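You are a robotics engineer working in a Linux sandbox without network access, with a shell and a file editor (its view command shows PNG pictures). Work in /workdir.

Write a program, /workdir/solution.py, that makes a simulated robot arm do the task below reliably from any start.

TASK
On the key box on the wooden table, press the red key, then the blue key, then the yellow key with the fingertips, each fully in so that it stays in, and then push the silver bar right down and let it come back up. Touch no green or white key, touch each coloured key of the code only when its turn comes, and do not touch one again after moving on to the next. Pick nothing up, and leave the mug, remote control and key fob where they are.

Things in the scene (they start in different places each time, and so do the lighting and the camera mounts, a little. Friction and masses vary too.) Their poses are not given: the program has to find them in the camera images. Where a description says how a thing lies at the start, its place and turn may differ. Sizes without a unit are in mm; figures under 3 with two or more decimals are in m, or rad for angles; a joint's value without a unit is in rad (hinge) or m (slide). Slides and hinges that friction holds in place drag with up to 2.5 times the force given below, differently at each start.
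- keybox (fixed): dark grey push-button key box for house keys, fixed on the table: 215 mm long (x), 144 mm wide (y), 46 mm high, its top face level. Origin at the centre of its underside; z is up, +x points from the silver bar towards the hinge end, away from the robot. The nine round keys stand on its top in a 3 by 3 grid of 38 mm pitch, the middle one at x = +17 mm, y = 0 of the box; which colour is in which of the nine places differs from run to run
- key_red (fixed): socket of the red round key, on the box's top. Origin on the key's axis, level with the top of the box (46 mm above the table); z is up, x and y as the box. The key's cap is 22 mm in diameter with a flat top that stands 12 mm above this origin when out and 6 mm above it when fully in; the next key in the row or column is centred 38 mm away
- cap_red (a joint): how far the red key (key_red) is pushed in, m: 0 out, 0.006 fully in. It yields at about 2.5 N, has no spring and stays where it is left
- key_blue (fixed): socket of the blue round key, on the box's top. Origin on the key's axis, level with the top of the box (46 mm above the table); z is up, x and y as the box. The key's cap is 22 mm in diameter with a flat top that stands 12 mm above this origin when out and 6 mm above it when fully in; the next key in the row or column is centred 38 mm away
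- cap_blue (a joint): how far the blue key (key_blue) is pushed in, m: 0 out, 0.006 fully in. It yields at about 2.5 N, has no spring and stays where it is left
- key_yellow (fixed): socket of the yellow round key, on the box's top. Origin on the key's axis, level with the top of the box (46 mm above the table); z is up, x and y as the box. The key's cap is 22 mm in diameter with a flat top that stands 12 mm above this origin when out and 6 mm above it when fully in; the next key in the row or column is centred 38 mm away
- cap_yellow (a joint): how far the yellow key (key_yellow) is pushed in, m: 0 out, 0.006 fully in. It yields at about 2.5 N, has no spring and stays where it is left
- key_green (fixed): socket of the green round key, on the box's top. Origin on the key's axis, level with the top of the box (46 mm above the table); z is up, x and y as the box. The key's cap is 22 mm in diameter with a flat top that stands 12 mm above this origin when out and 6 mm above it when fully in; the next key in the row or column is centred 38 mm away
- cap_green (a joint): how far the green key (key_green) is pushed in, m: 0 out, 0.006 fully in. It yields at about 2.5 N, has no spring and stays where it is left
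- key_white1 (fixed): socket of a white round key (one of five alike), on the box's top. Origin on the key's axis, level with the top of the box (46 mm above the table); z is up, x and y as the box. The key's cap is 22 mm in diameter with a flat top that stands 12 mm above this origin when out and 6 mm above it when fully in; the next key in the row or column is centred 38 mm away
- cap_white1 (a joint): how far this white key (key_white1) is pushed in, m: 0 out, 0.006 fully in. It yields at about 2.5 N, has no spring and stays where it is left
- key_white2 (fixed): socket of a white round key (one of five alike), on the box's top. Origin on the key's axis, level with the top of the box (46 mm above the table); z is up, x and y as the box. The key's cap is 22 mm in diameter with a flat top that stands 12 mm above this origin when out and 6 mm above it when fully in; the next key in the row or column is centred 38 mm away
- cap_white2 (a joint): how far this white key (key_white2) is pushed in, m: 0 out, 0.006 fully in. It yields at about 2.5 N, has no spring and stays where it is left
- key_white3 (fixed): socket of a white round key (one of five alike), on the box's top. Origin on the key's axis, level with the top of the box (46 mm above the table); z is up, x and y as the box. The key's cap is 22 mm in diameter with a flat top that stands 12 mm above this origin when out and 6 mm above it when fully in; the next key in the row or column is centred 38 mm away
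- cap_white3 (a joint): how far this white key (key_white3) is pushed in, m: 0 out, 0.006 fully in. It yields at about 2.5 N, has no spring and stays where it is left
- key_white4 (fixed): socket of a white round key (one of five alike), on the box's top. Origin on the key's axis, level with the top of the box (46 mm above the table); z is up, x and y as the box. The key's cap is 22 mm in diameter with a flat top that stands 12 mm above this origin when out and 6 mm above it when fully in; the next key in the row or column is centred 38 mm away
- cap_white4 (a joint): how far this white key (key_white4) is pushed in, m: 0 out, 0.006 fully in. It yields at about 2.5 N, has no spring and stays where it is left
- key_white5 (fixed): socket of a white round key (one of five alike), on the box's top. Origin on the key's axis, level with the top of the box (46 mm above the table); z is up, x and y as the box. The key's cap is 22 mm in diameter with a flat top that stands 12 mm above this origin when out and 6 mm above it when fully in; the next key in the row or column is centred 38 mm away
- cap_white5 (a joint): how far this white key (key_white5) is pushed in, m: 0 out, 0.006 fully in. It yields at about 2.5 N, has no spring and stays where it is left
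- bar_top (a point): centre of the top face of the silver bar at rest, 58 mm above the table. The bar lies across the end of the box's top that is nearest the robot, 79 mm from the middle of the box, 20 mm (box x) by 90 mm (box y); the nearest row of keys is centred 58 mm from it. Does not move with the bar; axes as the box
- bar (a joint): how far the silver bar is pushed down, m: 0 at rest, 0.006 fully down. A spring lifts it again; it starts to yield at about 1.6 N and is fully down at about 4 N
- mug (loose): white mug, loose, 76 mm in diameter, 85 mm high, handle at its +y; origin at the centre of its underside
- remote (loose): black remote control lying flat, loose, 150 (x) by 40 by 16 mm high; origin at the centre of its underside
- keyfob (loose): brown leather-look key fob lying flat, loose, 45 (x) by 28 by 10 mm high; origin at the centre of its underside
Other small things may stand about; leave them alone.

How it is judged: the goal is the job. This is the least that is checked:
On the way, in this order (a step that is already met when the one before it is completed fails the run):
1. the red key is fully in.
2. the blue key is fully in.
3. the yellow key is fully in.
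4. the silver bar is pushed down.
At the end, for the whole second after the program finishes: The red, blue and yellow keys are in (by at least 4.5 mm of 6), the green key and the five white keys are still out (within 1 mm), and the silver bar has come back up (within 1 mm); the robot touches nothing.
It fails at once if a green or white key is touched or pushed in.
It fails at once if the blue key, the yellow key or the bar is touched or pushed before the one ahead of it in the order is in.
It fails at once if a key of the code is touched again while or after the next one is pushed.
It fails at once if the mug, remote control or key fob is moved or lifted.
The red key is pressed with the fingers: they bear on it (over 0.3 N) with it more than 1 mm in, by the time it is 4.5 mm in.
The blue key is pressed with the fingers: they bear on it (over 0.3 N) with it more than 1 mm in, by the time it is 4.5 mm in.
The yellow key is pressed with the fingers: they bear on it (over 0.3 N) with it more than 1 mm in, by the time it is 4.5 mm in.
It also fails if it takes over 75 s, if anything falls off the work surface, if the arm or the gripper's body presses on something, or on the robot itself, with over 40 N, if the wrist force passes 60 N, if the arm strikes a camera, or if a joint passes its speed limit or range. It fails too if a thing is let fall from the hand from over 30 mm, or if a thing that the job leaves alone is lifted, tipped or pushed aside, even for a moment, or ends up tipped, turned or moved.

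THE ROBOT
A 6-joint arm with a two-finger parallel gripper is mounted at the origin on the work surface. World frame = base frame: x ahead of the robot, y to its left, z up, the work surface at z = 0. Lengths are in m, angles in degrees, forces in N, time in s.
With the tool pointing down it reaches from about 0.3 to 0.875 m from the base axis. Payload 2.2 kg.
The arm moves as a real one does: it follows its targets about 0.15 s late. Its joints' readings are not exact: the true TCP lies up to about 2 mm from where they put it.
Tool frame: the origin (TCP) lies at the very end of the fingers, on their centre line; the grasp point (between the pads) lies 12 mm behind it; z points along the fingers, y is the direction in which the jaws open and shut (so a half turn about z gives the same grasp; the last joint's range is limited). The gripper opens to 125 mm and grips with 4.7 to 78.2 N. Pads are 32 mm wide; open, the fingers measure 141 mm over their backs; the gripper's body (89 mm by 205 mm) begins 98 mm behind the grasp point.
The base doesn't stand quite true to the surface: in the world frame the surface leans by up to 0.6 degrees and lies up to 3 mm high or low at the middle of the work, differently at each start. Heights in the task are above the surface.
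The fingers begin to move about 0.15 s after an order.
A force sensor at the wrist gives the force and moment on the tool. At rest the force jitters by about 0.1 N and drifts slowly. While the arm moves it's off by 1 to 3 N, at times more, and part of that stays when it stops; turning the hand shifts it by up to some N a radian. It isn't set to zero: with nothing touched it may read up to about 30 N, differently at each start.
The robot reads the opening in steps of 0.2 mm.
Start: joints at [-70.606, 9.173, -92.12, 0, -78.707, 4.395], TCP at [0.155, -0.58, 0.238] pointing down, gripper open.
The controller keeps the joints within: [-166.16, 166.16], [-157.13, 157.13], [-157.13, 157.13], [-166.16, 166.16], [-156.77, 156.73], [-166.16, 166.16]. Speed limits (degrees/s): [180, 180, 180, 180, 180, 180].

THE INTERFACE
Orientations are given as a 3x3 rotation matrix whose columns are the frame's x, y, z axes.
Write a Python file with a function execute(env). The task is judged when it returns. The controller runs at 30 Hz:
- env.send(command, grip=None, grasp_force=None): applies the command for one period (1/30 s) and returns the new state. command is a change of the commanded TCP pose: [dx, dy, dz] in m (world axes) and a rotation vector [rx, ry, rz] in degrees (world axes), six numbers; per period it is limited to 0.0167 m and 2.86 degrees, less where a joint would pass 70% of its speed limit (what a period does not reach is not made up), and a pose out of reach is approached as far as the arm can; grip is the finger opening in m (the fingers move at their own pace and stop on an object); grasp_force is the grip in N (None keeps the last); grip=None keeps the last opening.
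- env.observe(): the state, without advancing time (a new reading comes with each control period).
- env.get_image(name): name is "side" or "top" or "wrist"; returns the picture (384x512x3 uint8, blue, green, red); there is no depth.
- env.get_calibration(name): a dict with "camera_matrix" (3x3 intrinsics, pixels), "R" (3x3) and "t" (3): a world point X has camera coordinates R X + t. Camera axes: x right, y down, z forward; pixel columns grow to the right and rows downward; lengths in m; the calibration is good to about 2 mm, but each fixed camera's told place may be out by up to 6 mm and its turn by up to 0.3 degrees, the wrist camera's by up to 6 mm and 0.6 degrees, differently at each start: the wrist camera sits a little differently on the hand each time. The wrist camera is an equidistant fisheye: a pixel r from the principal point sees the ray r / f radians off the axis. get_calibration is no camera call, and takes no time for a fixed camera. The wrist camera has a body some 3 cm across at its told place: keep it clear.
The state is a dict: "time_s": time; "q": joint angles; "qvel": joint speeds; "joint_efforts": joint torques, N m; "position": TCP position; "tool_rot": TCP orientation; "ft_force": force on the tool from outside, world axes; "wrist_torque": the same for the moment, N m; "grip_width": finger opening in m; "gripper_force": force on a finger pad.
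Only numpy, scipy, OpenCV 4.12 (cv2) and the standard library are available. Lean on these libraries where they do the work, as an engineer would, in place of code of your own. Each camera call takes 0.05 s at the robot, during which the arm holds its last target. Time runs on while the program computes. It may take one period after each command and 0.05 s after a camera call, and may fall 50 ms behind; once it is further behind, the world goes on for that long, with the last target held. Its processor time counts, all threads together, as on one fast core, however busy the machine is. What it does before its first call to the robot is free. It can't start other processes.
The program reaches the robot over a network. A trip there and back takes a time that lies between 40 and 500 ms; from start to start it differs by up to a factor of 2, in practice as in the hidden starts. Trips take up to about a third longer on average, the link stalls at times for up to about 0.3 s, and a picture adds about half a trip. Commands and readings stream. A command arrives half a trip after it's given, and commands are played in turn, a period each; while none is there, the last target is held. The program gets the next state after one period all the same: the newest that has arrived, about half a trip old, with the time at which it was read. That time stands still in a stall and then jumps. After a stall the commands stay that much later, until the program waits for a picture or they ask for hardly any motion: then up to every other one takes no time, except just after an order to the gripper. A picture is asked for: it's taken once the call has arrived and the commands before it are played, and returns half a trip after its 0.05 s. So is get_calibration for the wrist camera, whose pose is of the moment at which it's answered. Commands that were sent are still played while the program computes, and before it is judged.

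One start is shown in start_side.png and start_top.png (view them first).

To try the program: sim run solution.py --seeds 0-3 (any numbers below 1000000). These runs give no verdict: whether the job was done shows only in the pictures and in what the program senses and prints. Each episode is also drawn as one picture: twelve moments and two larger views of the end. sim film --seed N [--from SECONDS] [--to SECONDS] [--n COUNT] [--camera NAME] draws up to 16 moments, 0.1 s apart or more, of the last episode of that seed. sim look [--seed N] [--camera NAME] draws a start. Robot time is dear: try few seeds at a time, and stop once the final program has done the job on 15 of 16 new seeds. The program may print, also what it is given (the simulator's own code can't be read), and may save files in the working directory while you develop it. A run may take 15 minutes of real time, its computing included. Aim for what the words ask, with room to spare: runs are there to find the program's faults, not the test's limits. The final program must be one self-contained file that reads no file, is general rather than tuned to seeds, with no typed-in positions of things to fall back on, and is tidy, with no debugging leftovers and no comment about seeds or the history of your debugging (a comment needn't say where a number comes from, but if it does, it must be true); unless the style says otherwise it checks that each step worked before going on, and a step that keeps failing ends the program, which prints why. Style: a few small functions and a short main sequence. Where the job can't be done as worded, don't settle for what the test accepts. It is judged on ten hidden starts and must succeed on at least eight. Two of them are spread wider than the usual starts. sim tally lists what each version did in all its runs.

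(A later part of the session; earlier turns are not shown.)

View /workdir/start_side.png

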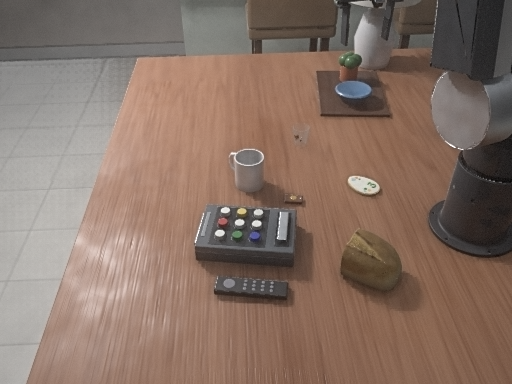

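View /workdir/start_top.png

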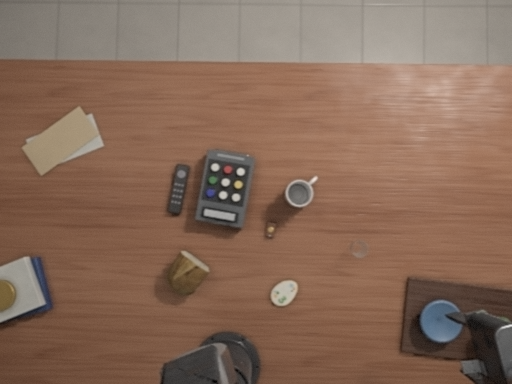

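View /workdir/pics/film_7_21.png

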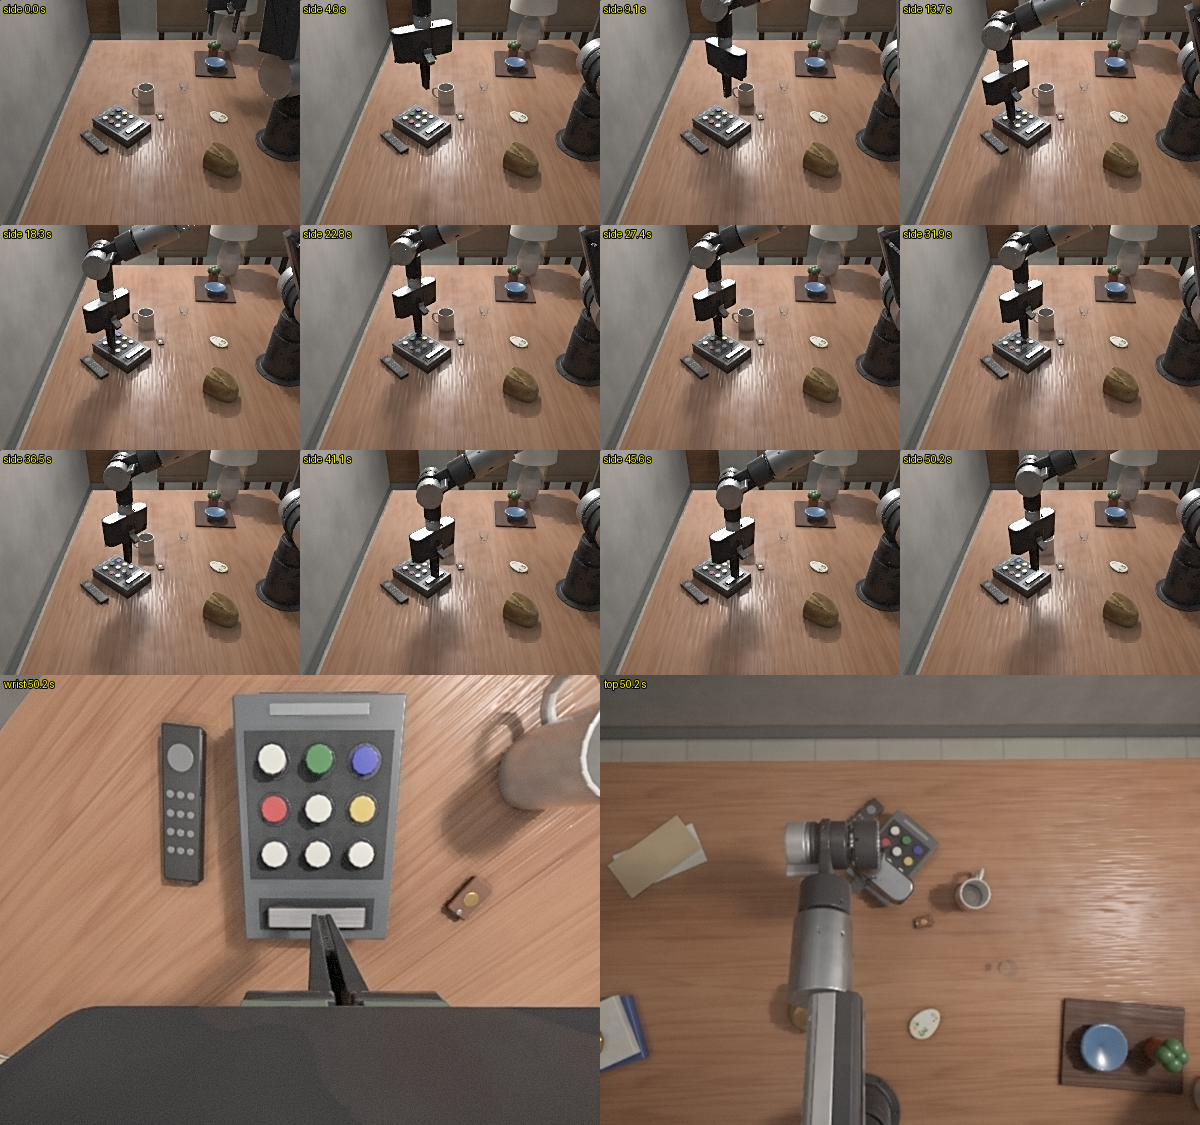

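```bash
cd /workdir; sim run solution.py --seeds 1000-1005
```

```text
seed 1000: ran (51.0 s, 0.25 s of it while the program computed)
  peaks (forces smoothed over 0.04 s; joint_speed as a share of its limit): {'wrist_N': 15.01, 'joint_speed': 0.47}
  printed:
    red key: pushed 6.2 mm to its stop with 13 N
    blue key: pushed 6.1 mm to its stop with 12 N
    yellow key: pushed 6.2 mm to its stop with 12 N
    bar: pushed 6.2 mm to its stop with 13 N
    bar: came back up 6.2 mm
    Done.
seed 1001: ran (50.54 s, 0.11 s of it while the program computed)
  peaks (forces smoothed over 0.04 s; joint_speed as a share of its limit): {'wrist_N': 16.99, 'joint_speed': 0.5}
  printed:
    red key: pushed 6.2 mm to its stop with 15 N
    blue key: pushed 6.1 mm to its stop with 14 N
    yellow key: pushed 6.1 mm to its stop with 15 N
    bar: pushed 6.2 mm to its stop with 15 N
    bar: came back up 6.2 mm
    Done.
seed 1002: ran (56.33 s, 0.25 s of it while the program computed)
  peaks (forces smoothed over 0.04 s; joint_speed as a share of its limit): {'wrist_N': 15.04, 'joint_speed': 0.47}
  printed:
    red key: pushed 6.2 mm to its stop with 13 N
    blue key: pushed 6.2 mm to its stop with 14 N
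    yellow key: pushed 6.2 mm to its stop with 13 N
    bar: pushed 6.2 mm to its stop with 14 N
    bar: came back up 6.2 mm
    Done.
seed 1003: ran (51.15 s, 0.28 s of it while the program computed)
  peaks (forces smoothed over 0.04 s; joint_speed as a share of its limit): {'wrist_N': 15.9, 'joint_speed': 0.49}
  printed:
    red key: pushed 6.1 mm to its stop with 13 N
    blue key: pushed 6.1 mm to its stop with 14 N
    yellow key: pushed 6.1 mm to its stop with 13 N
    bar: pushed 6.2 mm to its stop with 14 N
    bar: came back up 6.2 mm
    Done.
seed 1004: ran (54.79 s, 0.23 s of it while the program computed)
  peaks (forces smoothed over 0.04 s; joint_speed as a share of its limit): {'wrist_N': 17.37, 'joint_speed': 0.49}
  printed:
    red key: pushed 6.2 mm to its stop with 13 N
    blue key: pushed 6.1 mm to its stop with 13 N
    yellow key: pushed 6.1 mm to its stop with 13 N
    bar: pushed 6.2 mm to its stop with 15 N
    bar: came back up 6.2 mm
    Done.
seed 1005: ran (52.5 s, 0.23 s of it while the program computed)
  peaks (forces smoothed over 0.04 s; joint_speed as a share of its limit): {'wrist_N': 15.78, 'joint_speed': 0.47}
  printed:
    red key: pushed 6.1 mm to its stop with 12 N
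    blue key: pushed 6.1 mm to its stop with 13 N
    yellow key: pushed 6.2 mm to its stop with 12 N
    bar: pushed 6.2 mm to its stop with 14 N
    bar: came back up 6.1 mm
    Done.
seed 1000 drawn, picture: /workdir/pics/film_13_1000.png
seed 1001 drawn, picture: /workdir/pics/film_13_1001.png
seed 1002 drawn, picture: /workdir/pics/film_13_1002.png
seed 1003 drawn, picture: /workdir/pics/film_13_1003.png
seed 1004 drawn, picture: /workdir/pics/film_13_1004.png
seed 1005 drawn, picture: /workdir/pics/film_13_1005.png
6 run
```

```bash
cd /workdir; sim run solution.py --seeds 1006-1015; sim tally
```

```text
seed 1006: ran (46.23 s, 0.24 s of it while the program computed)
  peaks (forces smoothed over 0.04 s; joint_speed as a share of its limit): {'wrist_N': 14.59, 'joint_speed': 0.47}
  printed:
    red key: pushed 6.2 mm to its stop with 13 N
    blue key: pushed 6.2 mm to its stop with 13 N
    yellow key: pushed 6.2 mm to its stop with 13 N
    bar: pushed 6.2 mm to its stop with 13 N
    bar: came back up 6.2 mm
    Done.
seed 1007: ran (53.1 s, 0.26 s of it while the program computed)
  peaks (forces smoothed over 0.04 s; joint_speed as a share of its limit): {'wrist_N': 14.55, 'joint_speed': 0.48}
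  printed:
    red key: pushed 6.1 mm to its stop with 12 N
    blue key: pushed 6.1 mm to its stop with 12 N
    yellow key: pushed 6.1 mm to its stop with 12 N
    bar: pushed 6.2 mm to its stop with 13 N
    bar: came back up 6.3 mm
    Done.
seed 1008: ran (50.37 s, 0.24 s of it while the program computed)
  peaks (forces smoothed over 0.04 s; joint_speed as a share of its limit): {'wrist_N': 14.56, 'joint_speed': 0.47}
  printed:
    red key: pushed 6.1 mm to its stop with 13 N
    blue key: pushed 6.2 mm to its stop with 13 N
    yellow key: pushed 6.2 mm to its stop with 13 N
    bar: pushed 6.2 mm to its stop with 13 N
    bar: came back up 6.3 mm
    Done.
seed 1009: ran (50.64 s, 0.25 s of it while the program computed)
  peaks (forces smoothed over 0.04 s; joint_speed as a share of its limit): {'wrist_N': 14.81, 'joint_speed': 0.48}
  printed:
    red key: pushed 6.1 mm to its stop with 12 N
    blue key: pushed 6.1 mm to its stop with 12 N
    yellow key: pushed 6.1 mm to its stop with 13 N
    bar: pushed 6.2 mm to its stop with 13 N
    bar: came back up 6.2 mm
    Done.
seed 1010: ran (48.33 s, 0.25 s of it while the program computed)
  peaks (forces smoothed over 0.04 s; joint_speed as a share of its limit): {'wrist_N': 17.43, 'joint_speed': 0.48}
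  printed:
    red key: pushed 6.2 mm to its stop with 13 N
    blue key: pushed 6.2 mm to its stop with 14 N
    yellow key: pushed 6.2 mm to its stop with 14 N
    bar: pushed 6.2 mm to its stop with 16 N
    bar: came back up 6.3 mm
    Done.
seed 1011: ran (51.33 s, 0.24 s of it while the program computed)
  peaks (forces smoothed over 0.04 s; joint_speed as a share of its limit): {'wrist_N': 15.53, 'joint_speed': 0.48}
  printed:
    red key: pushed 6.1 mm to its stop with 13 N
    blue key: pushed 6.2 mm to its stop with 13 N
    yellow key: pushed 6.2 mm to its stop with 13 N
    bar: pushed 6.2 mm to its stop with 13 N
    bar: came back up 6.2 mm
    Done.
seed 1012: ran (49.65 s, 0.27 s of it while the program computed)
  peaks (forces smoothed over 0.04 s; joint_speed as a share of its limit): {'wrist_N': 17.21, 'joint_speed': 0.47}
  printed:
    red key: pushed 6.1 mm to its stop with 15 N
    blue key: pushed 6.1 mm to its stop with 14 N
    yellow key: pushed 6.1 mm to its stop with 13 N
    bar: pushed 6.3 mm to its stop with 15 N
    bar: came back up 6.3 mm
    Done.
seed 1013: ran (50.71 s, 0.24 s of it while the program computed)
  peaks (forces smoothed over 0.04 s; joint_speed as a share of its limit): {'wrist_N': 15.36, 'joint_speed': 0.47}
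  printed:
    red key: pushed 6.1 mm to its stop with 13 N
    blue key: pushed 6.1 mm to its stop with 13 N
    yellow key: pushed 6.1 mm to its stop with 13 N
    bar: pushed 6.2 mm to its stop with 14 N
    bar: came back up 6.1 mm
    Done.
seed 1014: ran (54.84 s, 0.22 s of it while the program computed)
  peaks (forces smoothed over 0.04 s; joint_speed as a share of its limit): {'wrist_N': 16.9, 'joint_speed': 0.48}
  printed:
    red key: pushed 6.2 mm to its stop with 14 N
    blue key: pushed 6.1 mm to its stop with 13 N
    yellow key: pushed 6.2 mm to its stop with 14 N
    bar: pushed 6.2 mm to its stop with 16 N
    bar: came back up 6.3 mm
    Done.
seed 1015: ran (51.41 s, 0.25 s of it while the program computed)
  peaks (forces smoothed over 0.04 s; joint_speed as a share of its limit): {'wrist_N': 15.14, 'joint_speed': 0.48}
  printed:
    red key: pushed 6.2 mm to its stop with 13 N
    blue key: pushed 6.2 mm to its stop with 13 N
    yellow key: pushed 6.2 mm to its stop with 13 N
    bar: pushed 6.2 mm to its stop with 13 N
    bar: came back up 6.3 mm
    Done.
seed 1006 drawn, picture: /workdir/pics/film_23_1006.png
seed 1007 drawn, picture: /workdir/pics/film_23_1007.png
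seed 1008 drawn, picture: /workdir/pics/film_23_1008.png
seed 1009 drawn, picture: /workdir/pics/film_23_1009.png
seed 1010 drawn, picture: /workdir/pics/film_23_1010.png
seed 1011 drawn, picture: /workdir/pics/film_23_1011.png
seed 1012 drawn, picture: /workdir/pics/film_23_1012.png
seed 1013 drawn, picture: /workdir/pics/film_23_1013.png
seed 1014 drawn, picture: /workdir/pics/film_23_1014.png
seed 1015 drawn, picture: /workdir/pics/film_23_1015.png
10 run
version 1, probe0.py: 1 runs, on seeds 0; peak wrist force 1 N, highest fall 0 mm, largest shift of a thing to be left alone 0 mm
version 2, probe1.py: 2 runs, on seeds 0-1; peak wrist force 3 N, highest fall 0 mm, largest shift of a thing to be left alone 0 mm
version 3, probe2.py: 1 runs, on seeds 2; peak wrist force 19 N, highest fall 0 mm, largest shift of a thing to be left alone 0 mm
version 4, solution.py as it stands: 19 runs, on seeds 3,10,21,1000-1015; peak wrist force 17 N, highest fall 0 mm, largest shift of a thing to be left alone 0 mm
```

```bash
cd /workdir; python3 -c "
import cv2,glob,numpy as np
im=[cv2.imread(glob.glob(f'pics/film_*_{s}.png')[0])[680:970,170:470] for s in range(1000,1016)]
cv2.imwrite('m.png',cv2.resize(np.vstack([np.hstack(im[i*4:i*4+4]) for i in range(4)]),None,fx=1.3,fy=1.3,interpolation=cv2.INTER_CUBIC))"
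cp "$(sim film --seed 1010 --from 14 --to 46 --n 16 --camera wrist | grep -o '/workdir[^ ]*png')" f.png; sed -n '1,45p;155,400p' solution.py
```

View /workdir/m.png

View /workdir/f.png

```text
"""Enter the code red, blue, yellow on the key box, then push its silver bar.

The top camera finds the box roughly. Wrist pictures at three turns of the hand
give its exact pose and the key colours. The shut fingertips then press each
key, feeling for its end stop with the wrist force sensor.
"""
from collections import namedtuple

import cv2
import numpy as np
from scipy.ndimage import uniform_filter1d
from scipy.optimize import least_squares, linear_sum_assignment
from scipy.spatial.transform import Rotation

RATE = 30
UP = np.array([0.0, 0.0, 1.0])
TRIES = 3

# The panel frame has the box's axes and its origin on top of the middle key.
KEYS = 0.038 * np.array([[x, y, 0.0] for x in (-1, 0, 1) for y in (-1, 0, 1)])
BAR = np.array([-0.096, 0.0, 0.0])
KEY_RADIUS = 0.011
KEY_HEIGHT = 0.058
STROKE = 0.006

TRAVEL_GAP = 0.03    # fingertips above the keys while moving sideways
START_GAP = 0.01     # fingertips above a key when a press begins
PRESS_SPEED = 0.003  # slow enough for the force to stay low despite late readings
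STOP_FORCES = (10, 14, 18)  # one for each try, all above a key's greatest drag
LEAST_STROKE = 0.8 * STROKE  # allows for the error in feeling where contact begins

CODE = ("red", "blue", "yellow")
HUES = {"red": 0, "yellow": 50, "green": 130, "blue": 235}

Panel = namedtuple("Panel", "centre yaw")
View = namedtuple("View", "pixels colours calib")


class Failure(Exception):
    """A step did not work, so the job cannot go on."""


# ---------------------------------------------------------------- geometry

def turn(yaw):
    fit = least_squares(residuals, [*rough.centre, rough.yaw, *np.zeros(8)], x_scale="jac")
    if np.sqrt(np.mean(fit.fun ** 2)) > 3:
        raise Failure("the wrist pictures disagree about where the keys are")
    return Panel(fit.x[:3], fit.x[3])


def name_keys(views):
    """Index into KEYS of each coloured key."""
    colours = np.median([view.colours for view in views], axis=0)
    whites = np.argsort(colours.min(axis=1) / colours.max(axis=1))[-5:]
    balanced = (colours / colours[whites].mean(axis=0)).astype(np.float32)
    hue, saturation, _ = cv2.cvtColor(balanced[None], cv2.COLOR_BGR2HSV)[0].T
    mismatch = np.abs((hue - np.array([*HUES.values()])[:, None] + 180) % 360 - 180)
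    mismatch[:, whites] = 180
    names, keys = linear_sum_assignment(mismatch)
    if mismatch[names, keys].max() > 25 or saturation[keys].min() < 0.15:
        raise Failure("the colours of the keys cannot be told apart")
    return dict(zip(HUES, keys))


# ------------------------------------------------------------------ motion

class Arm:
    """Moves the arm with its fingers shut and keeps track of the commanded pose."""

    def __init__(self, env):
        self.env = env
        self.state = env.observe()
        self.adopt_pose()

    def prepare(self):
        """Shut the fingers and let the arm take up its own weight."""
        for _ in range(RATE):
            self.send()
        self.settle()
        self.adopt_pose()

    def adopt_pose(self):
        """Take the measured pose as the commanded one; valid at rest in free space."""
        self.position = np.array(self.state["position"])
        self.rotation = Rotation.from_matrix(self.state["tool_rot"])

    def send(self, shift=(0, 0, 0), spin=(0, 0, 0)):
        self.state = self.env.send([*shift, *spin], grip=0.0, grasp_force=30)

    def step(self, shift, spin=(0, 0, 0)):
        self.send(shift, spin)
        self.position = self.position + shift
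        self.rotation = Rotation.from_rotvec(spin, degrees=True) * self.rotation

    def move(self, position, yaw=None):
        """Go smoothly along a straight line, turning to point down at yaw if given."""
        rotation = self.rotation if yaw is None else pointing_down(yaw)
        shift = position - self.position
        spin = (rotation * self.rotation.inv()).as_rotvec(degrees=True)
        seconds = max(np.linalg.norm(shift) / 0.25, np.linalg.norm(spin) / 50, 0.5)
        periods = int(np.ceil(seconds * RATE))
        for share in np.diff(-np.cos(np.linspace(0, np.pi, periods + 1))) / 2:
            self.step(shift * share, spin * share)

    def settle(self):
        """Wait until the commands sent have been played and the arm is at rest."""
        self.env.get_calibration("wrist")  # answered only after the commands before it
        for _ in range(3 * RATE):
            self.send()
            if np.abs(self.state["qvel"]).max() < 0.5:
                return
        raise Failure("the arm does not come to rest")

    def reach(self, position, yaw):
        """Move to a pose in free space, come to rest and make sure of being there."""
        for _ in range(TRIES):
            self.move(position, yaw)
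            self.settle()
            if np.linalg.norm(self.state["position"] - position) < 0.002:
                return
            self.adopt_pose()
        raise Failure(f"the arm cannot reach {np.round(position, 3)}")

    def resting_force(self):
        readings = []
        for _ in range(6):
            self.send()
            readings.append(self.state["ft_force"][2])
        return np.mean(readings)

    def creep(self, height, force_limit=np.inf):
        """Creep to a height, or until the upward force passes the limit.

        Returns the (height, force) readings on the way. Holds while the link stalls.
        """
        trace = []
        stride = PRESS_SPEED / RATE
        last_time = None
        while abs(height - self.position[2]) > stride and self.state["ft_force"][2] < force_limit:
            fresh = self.state["time_s"] != last_time
            last_time = self.state["time_s"]
            self.step(UP * np.copysign(stride if fresh else 0, height - self.position[2]))
            trace.append((self.state["position"][2], self.state["ft_force"][2]))
        return trace


# ------------------------------------------------------------------- steps

def locate_box(env):
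    """Rough pose of the panel, from the top camera."""
    for _ in range(TRIES):
        panel = find_panel(env.get_image("top"), env.get_calibration("top"))
        if panel is not None:
            return panel
    raise Failure("the top camera does not show the key box")


def survey(env, arm, rough):
    """Three wrist views from above the keys, with the hand turned differently in each."""
    def viewpoint(yaw):
        return rough.centre + turn(yaw).apply([-0.08, -0.012, 0.07])

    yaws = (-60, 0, 60, 30, -30)
    arm.move(viewpoint(yaws[0]) + 0.12 * UP, yaws[0])
    views = []
    for yaw in yaws:
        arm.reach(viewpoint(yaw), yaw)
        view = find_keys(env.get_image("wrist"), env.get_calibration("wrist"), rough)
        if view is not None:
            views.append(view)
        if len(views) == 3:
            return views
    raise Failure("the wrist camera does not show all nine keys")


def felt_stroke(trace, bottom):
    """How far above the end stop the force shows the step between contact and free air."""
    heights, forces = np.array(sorted(trace)).T
    above = np.arange(0.001, 0.009, 0.0001)
    lower, upper = (np.interp(bottom + above + side, heights, forces) for side in (-5e-4, 5e-4))
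    steps = uniform_filter1d(lower - upper, 9)
    return above[steps.argmax()] if steps.max() > 0.6 else 0.0


def press(arm, panel, name, point):
    """Push a key or the bar through its stroke onto its end stop; return the stop's height."""
    top = to_world(panel, point)
    arm.move(top + TRAVEL_GAP * UP, panel.yaw)
    arm.reach(top + START_GAP * UP, panel.yaw)
    if arm.state["grip_width"] > 0.003:
        raise Failure("the fingers are not shut")
    zero = arm.resting_force()
    trace = []
    for force in STOP_FORCES:
        trace += arm.creep(top[2] - STROKE - START_GAP, zero + force)
        arm.settle()
        bottom, load = arm.state["position"][2], arm.state["ft_force"][2] - zero
        stroke = felt_stroke(trace, bottom)
        if load > STOP_FORCES[0] and stroke > LEAST_STROKE:
            print(f"{name}: pushed {stroke * 1000:.1f} mm to its stop with {load:.0f} N")
            return bottom
    raise Failure(f"the {name} was not felt to go fully in")


def release_bar(arm, bottom):
    """Rise slowly off the bar; tell whether it followed the fingers back up."""
    stroke = felt_stroke(arm.creep(bottom + 2 * STROKE), bottom)
    print(f"bar: came back up {stroke * 1000:.1f} mm")
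    return stroke > LEAST_STROKE


def work_bar(arm, panel):
    for _ in range(TRIES):
        if release_bar(arm, press(arm, panel, "bar", BAR)):
            return
    raise Failure("the bar does not come back up")


def execute(env):
    arm = Arm(env)
    try:
        arm.prepare()
        rough = locate_box(env)
        views = survey(env, arm, rough)
        panel, keys = fit_panel(views, rough), name_keys(views)
        for colour in CODE:
            press(arm, panel, f"{colour} key", KEYS[keys[colour]])
            arm.move(arm.position + (STROKE + TRAVEL_GAP) * UP)
        work_bar(arm, panel)
        print("Done.")
    except Failure as failure:
        print(f"Stopped: {failure}.")
    arm.move(arm.position + TRAVEL_GAP * UP)
```

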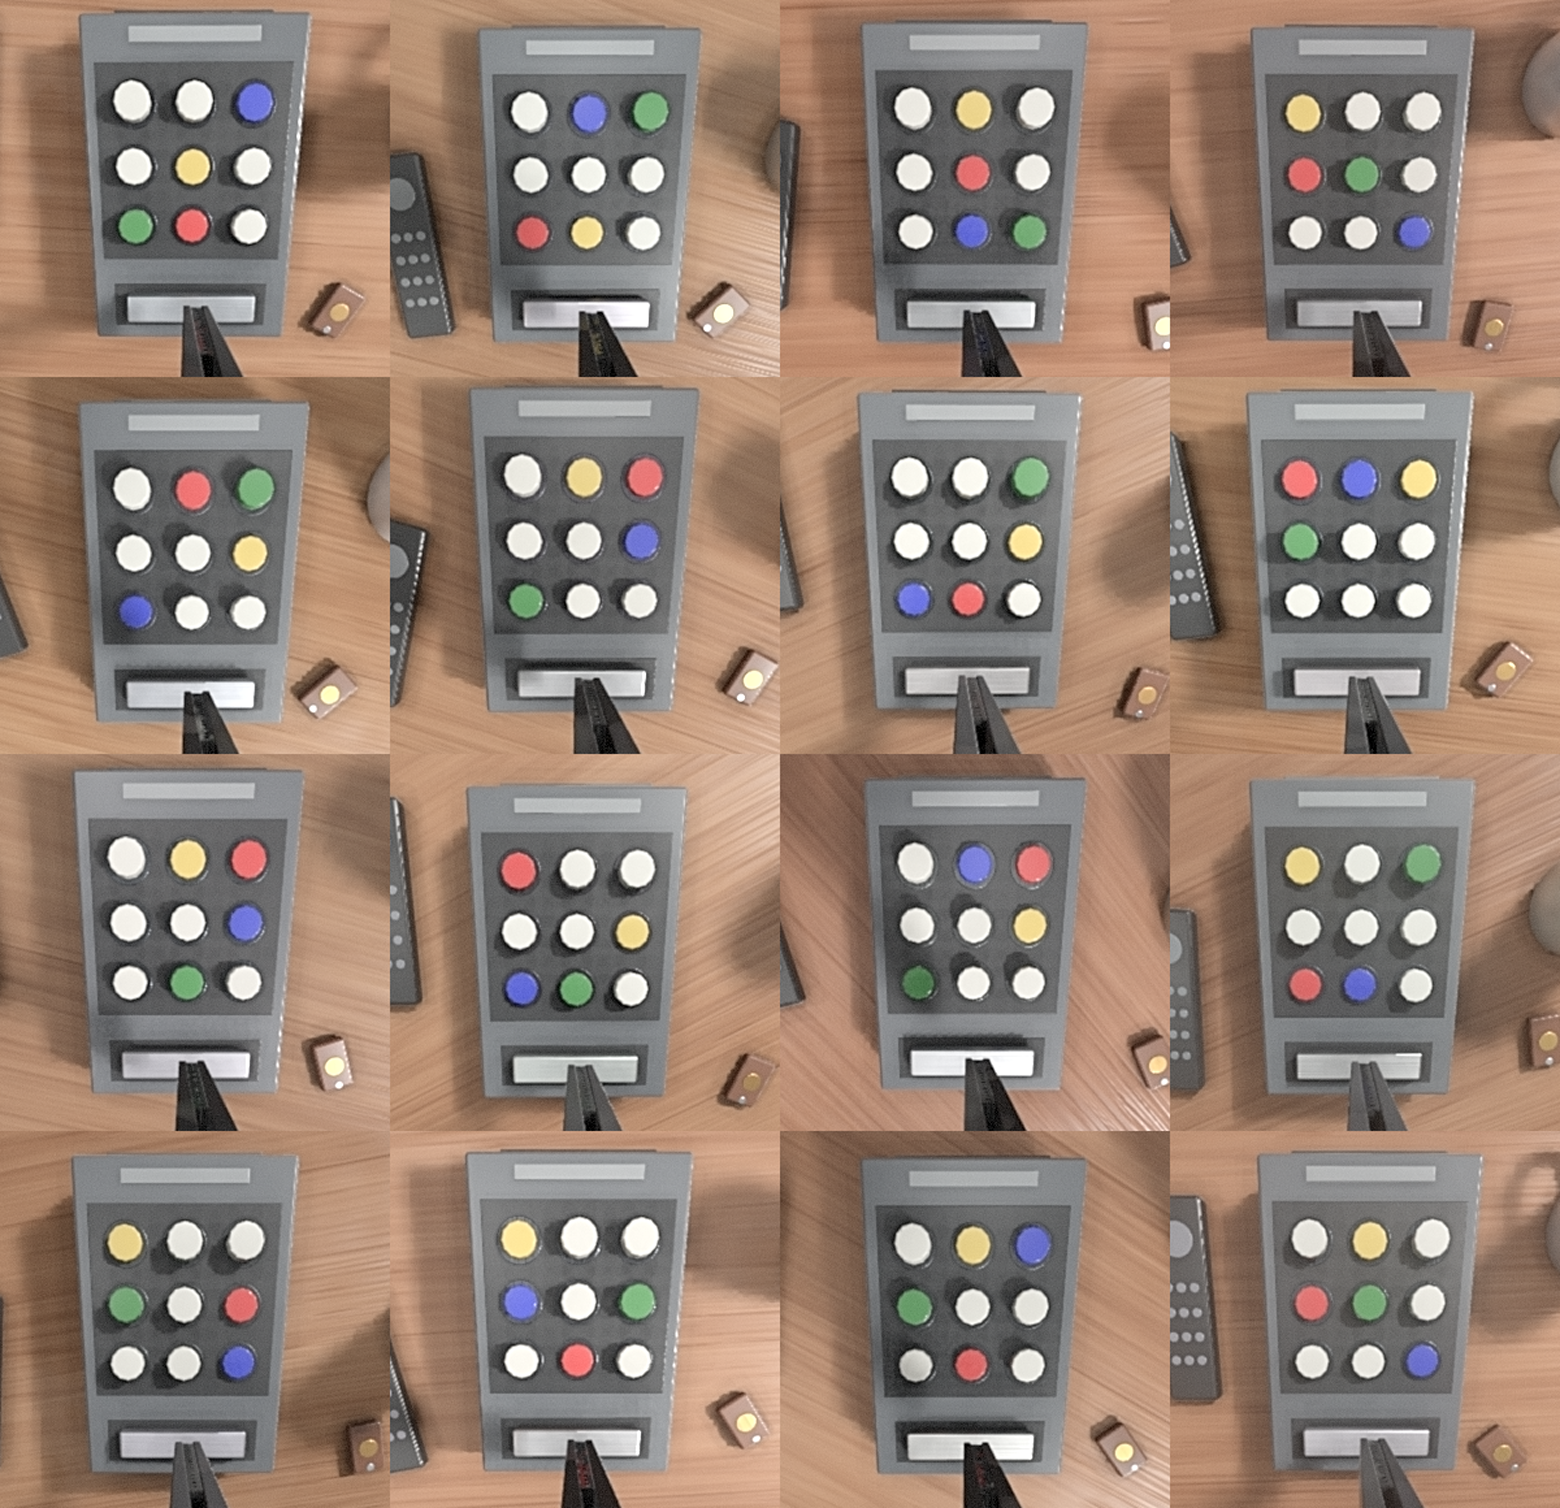

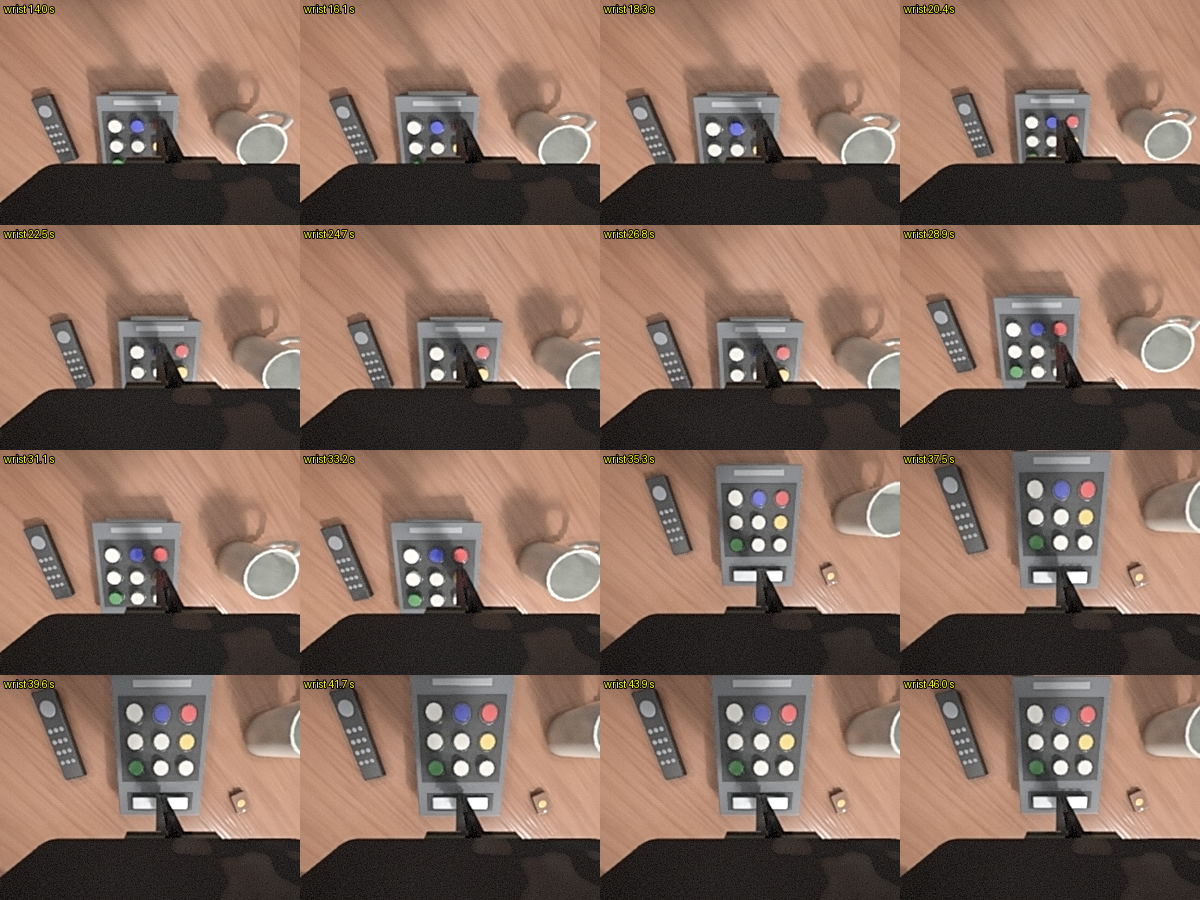

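```bash
cd /workdir; python3 - <<'E'
import subprocess,re,cv2,numpy as np
T=[51,50.5,56.3,51.2,54.8,52.5,46.2,53.1,50.4,50.6,48.3,51.3,49.7,50.7,54.8,51.4]
rows=[]
for s,t in enumerate(T,1000):
    o=subprocess.run(f"sim film --seed {s} --from {.365*t:.1f} --to {.675*t:.1f} --n 3 --camera wrist",shell=True,capture_output=True,text=True).stdout
    im=cv2.imread(re.search(r'/workdir\S*png',o).group());print(im.shape,end=' ')
    cv2.imwrite(f'data/o{s}.png',im)
E
```

```text
(900, 1200, 3) (900, 1200, 3) (900, 1200, 3) (900, 1200, 3) (900, 1200, 3) (900, 1200, 3) (900, 1200, 3) (900, 1200, 3) (900, 1200, 3) (900, 1200, 3) (900, 1200, 3) (900, 1200, 3) (900, 1200, 3) (900, 1200, 3) (900, 1200, 3) (900, 1200, 3)
```

```bash
cd /workdir; python3 - <<'E'
import cv2,numpy as np
r=[]
for s in range(1000,1016):
    im=cv2.imread(f'data/o{s}.png')
    t=[im[y+110:y+390,x+200:x+470] for y,x in((0,0),(0,600),(450,0))]
    r.append(np.hstack(t+[np.full((280,20,3),255,np.uint8)]))
for k,n in((0,'m'),(8,'f')): cv2.imwrite(n+'.png',np.vstack([np.hstack(r[k+i*2:k+i*2+2]) for i in range(4)]))
E
```

View /workdir/m.png

View /workdir/f.png

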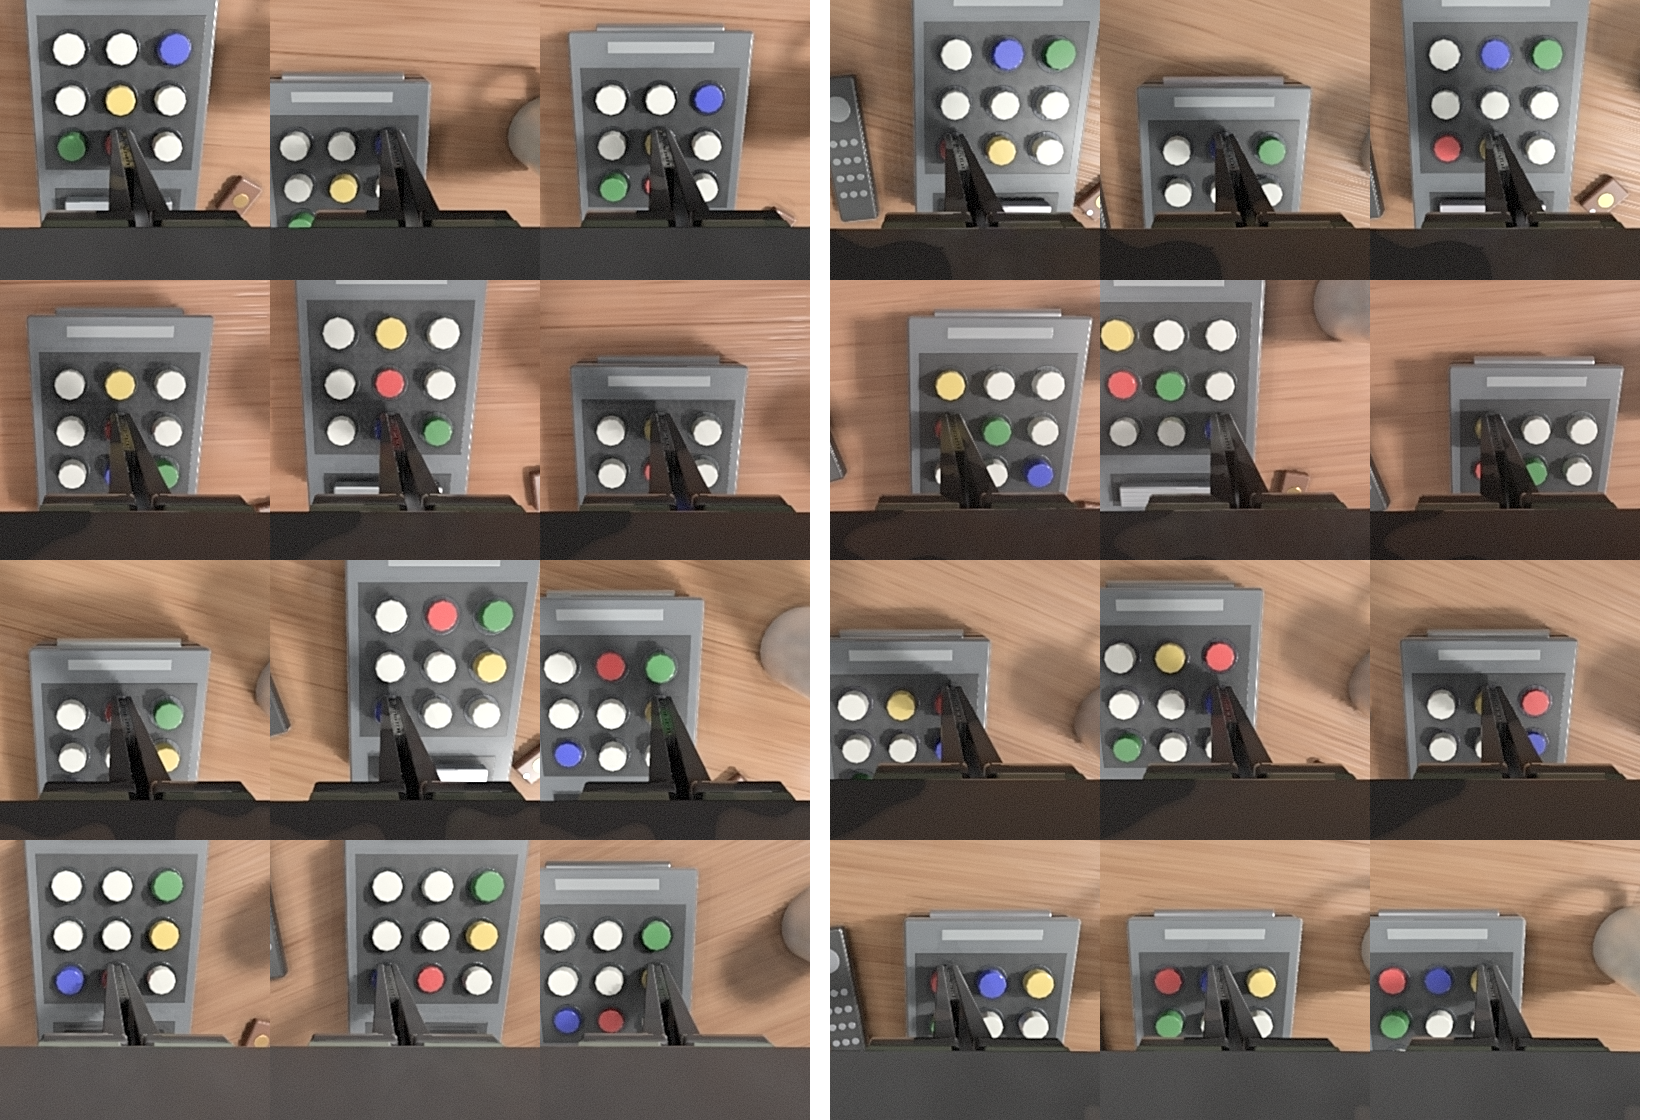

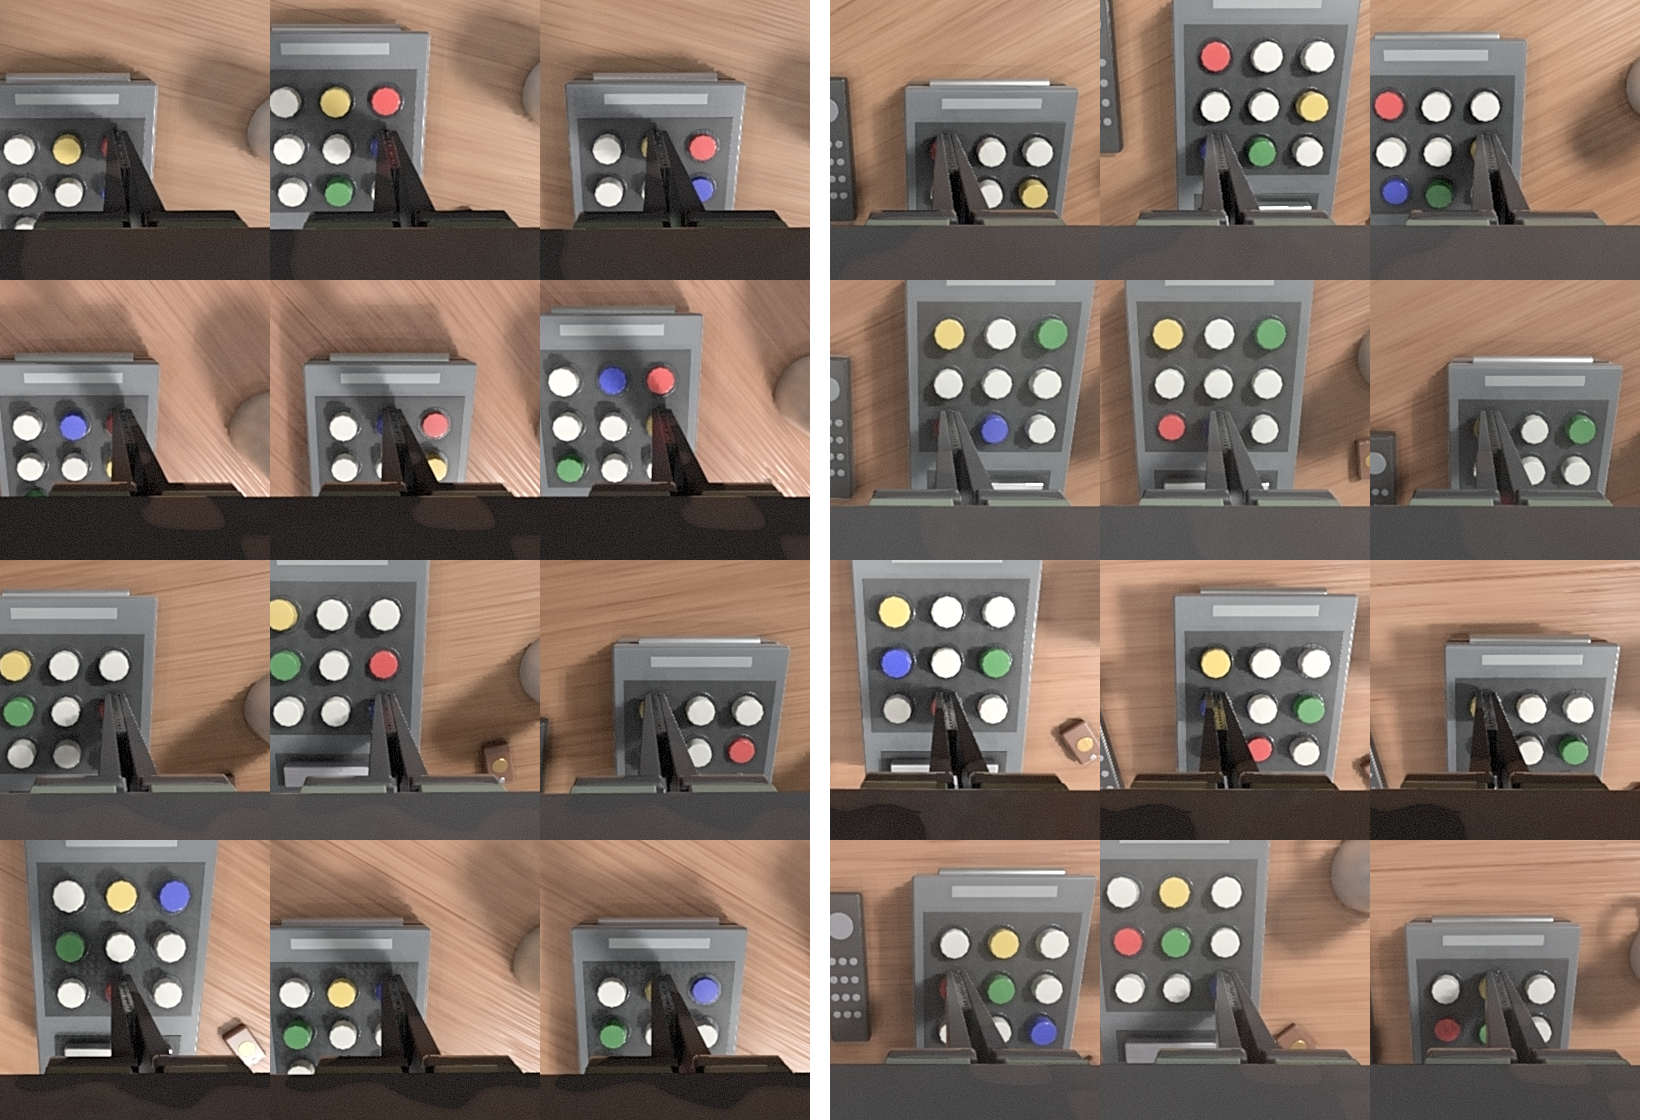

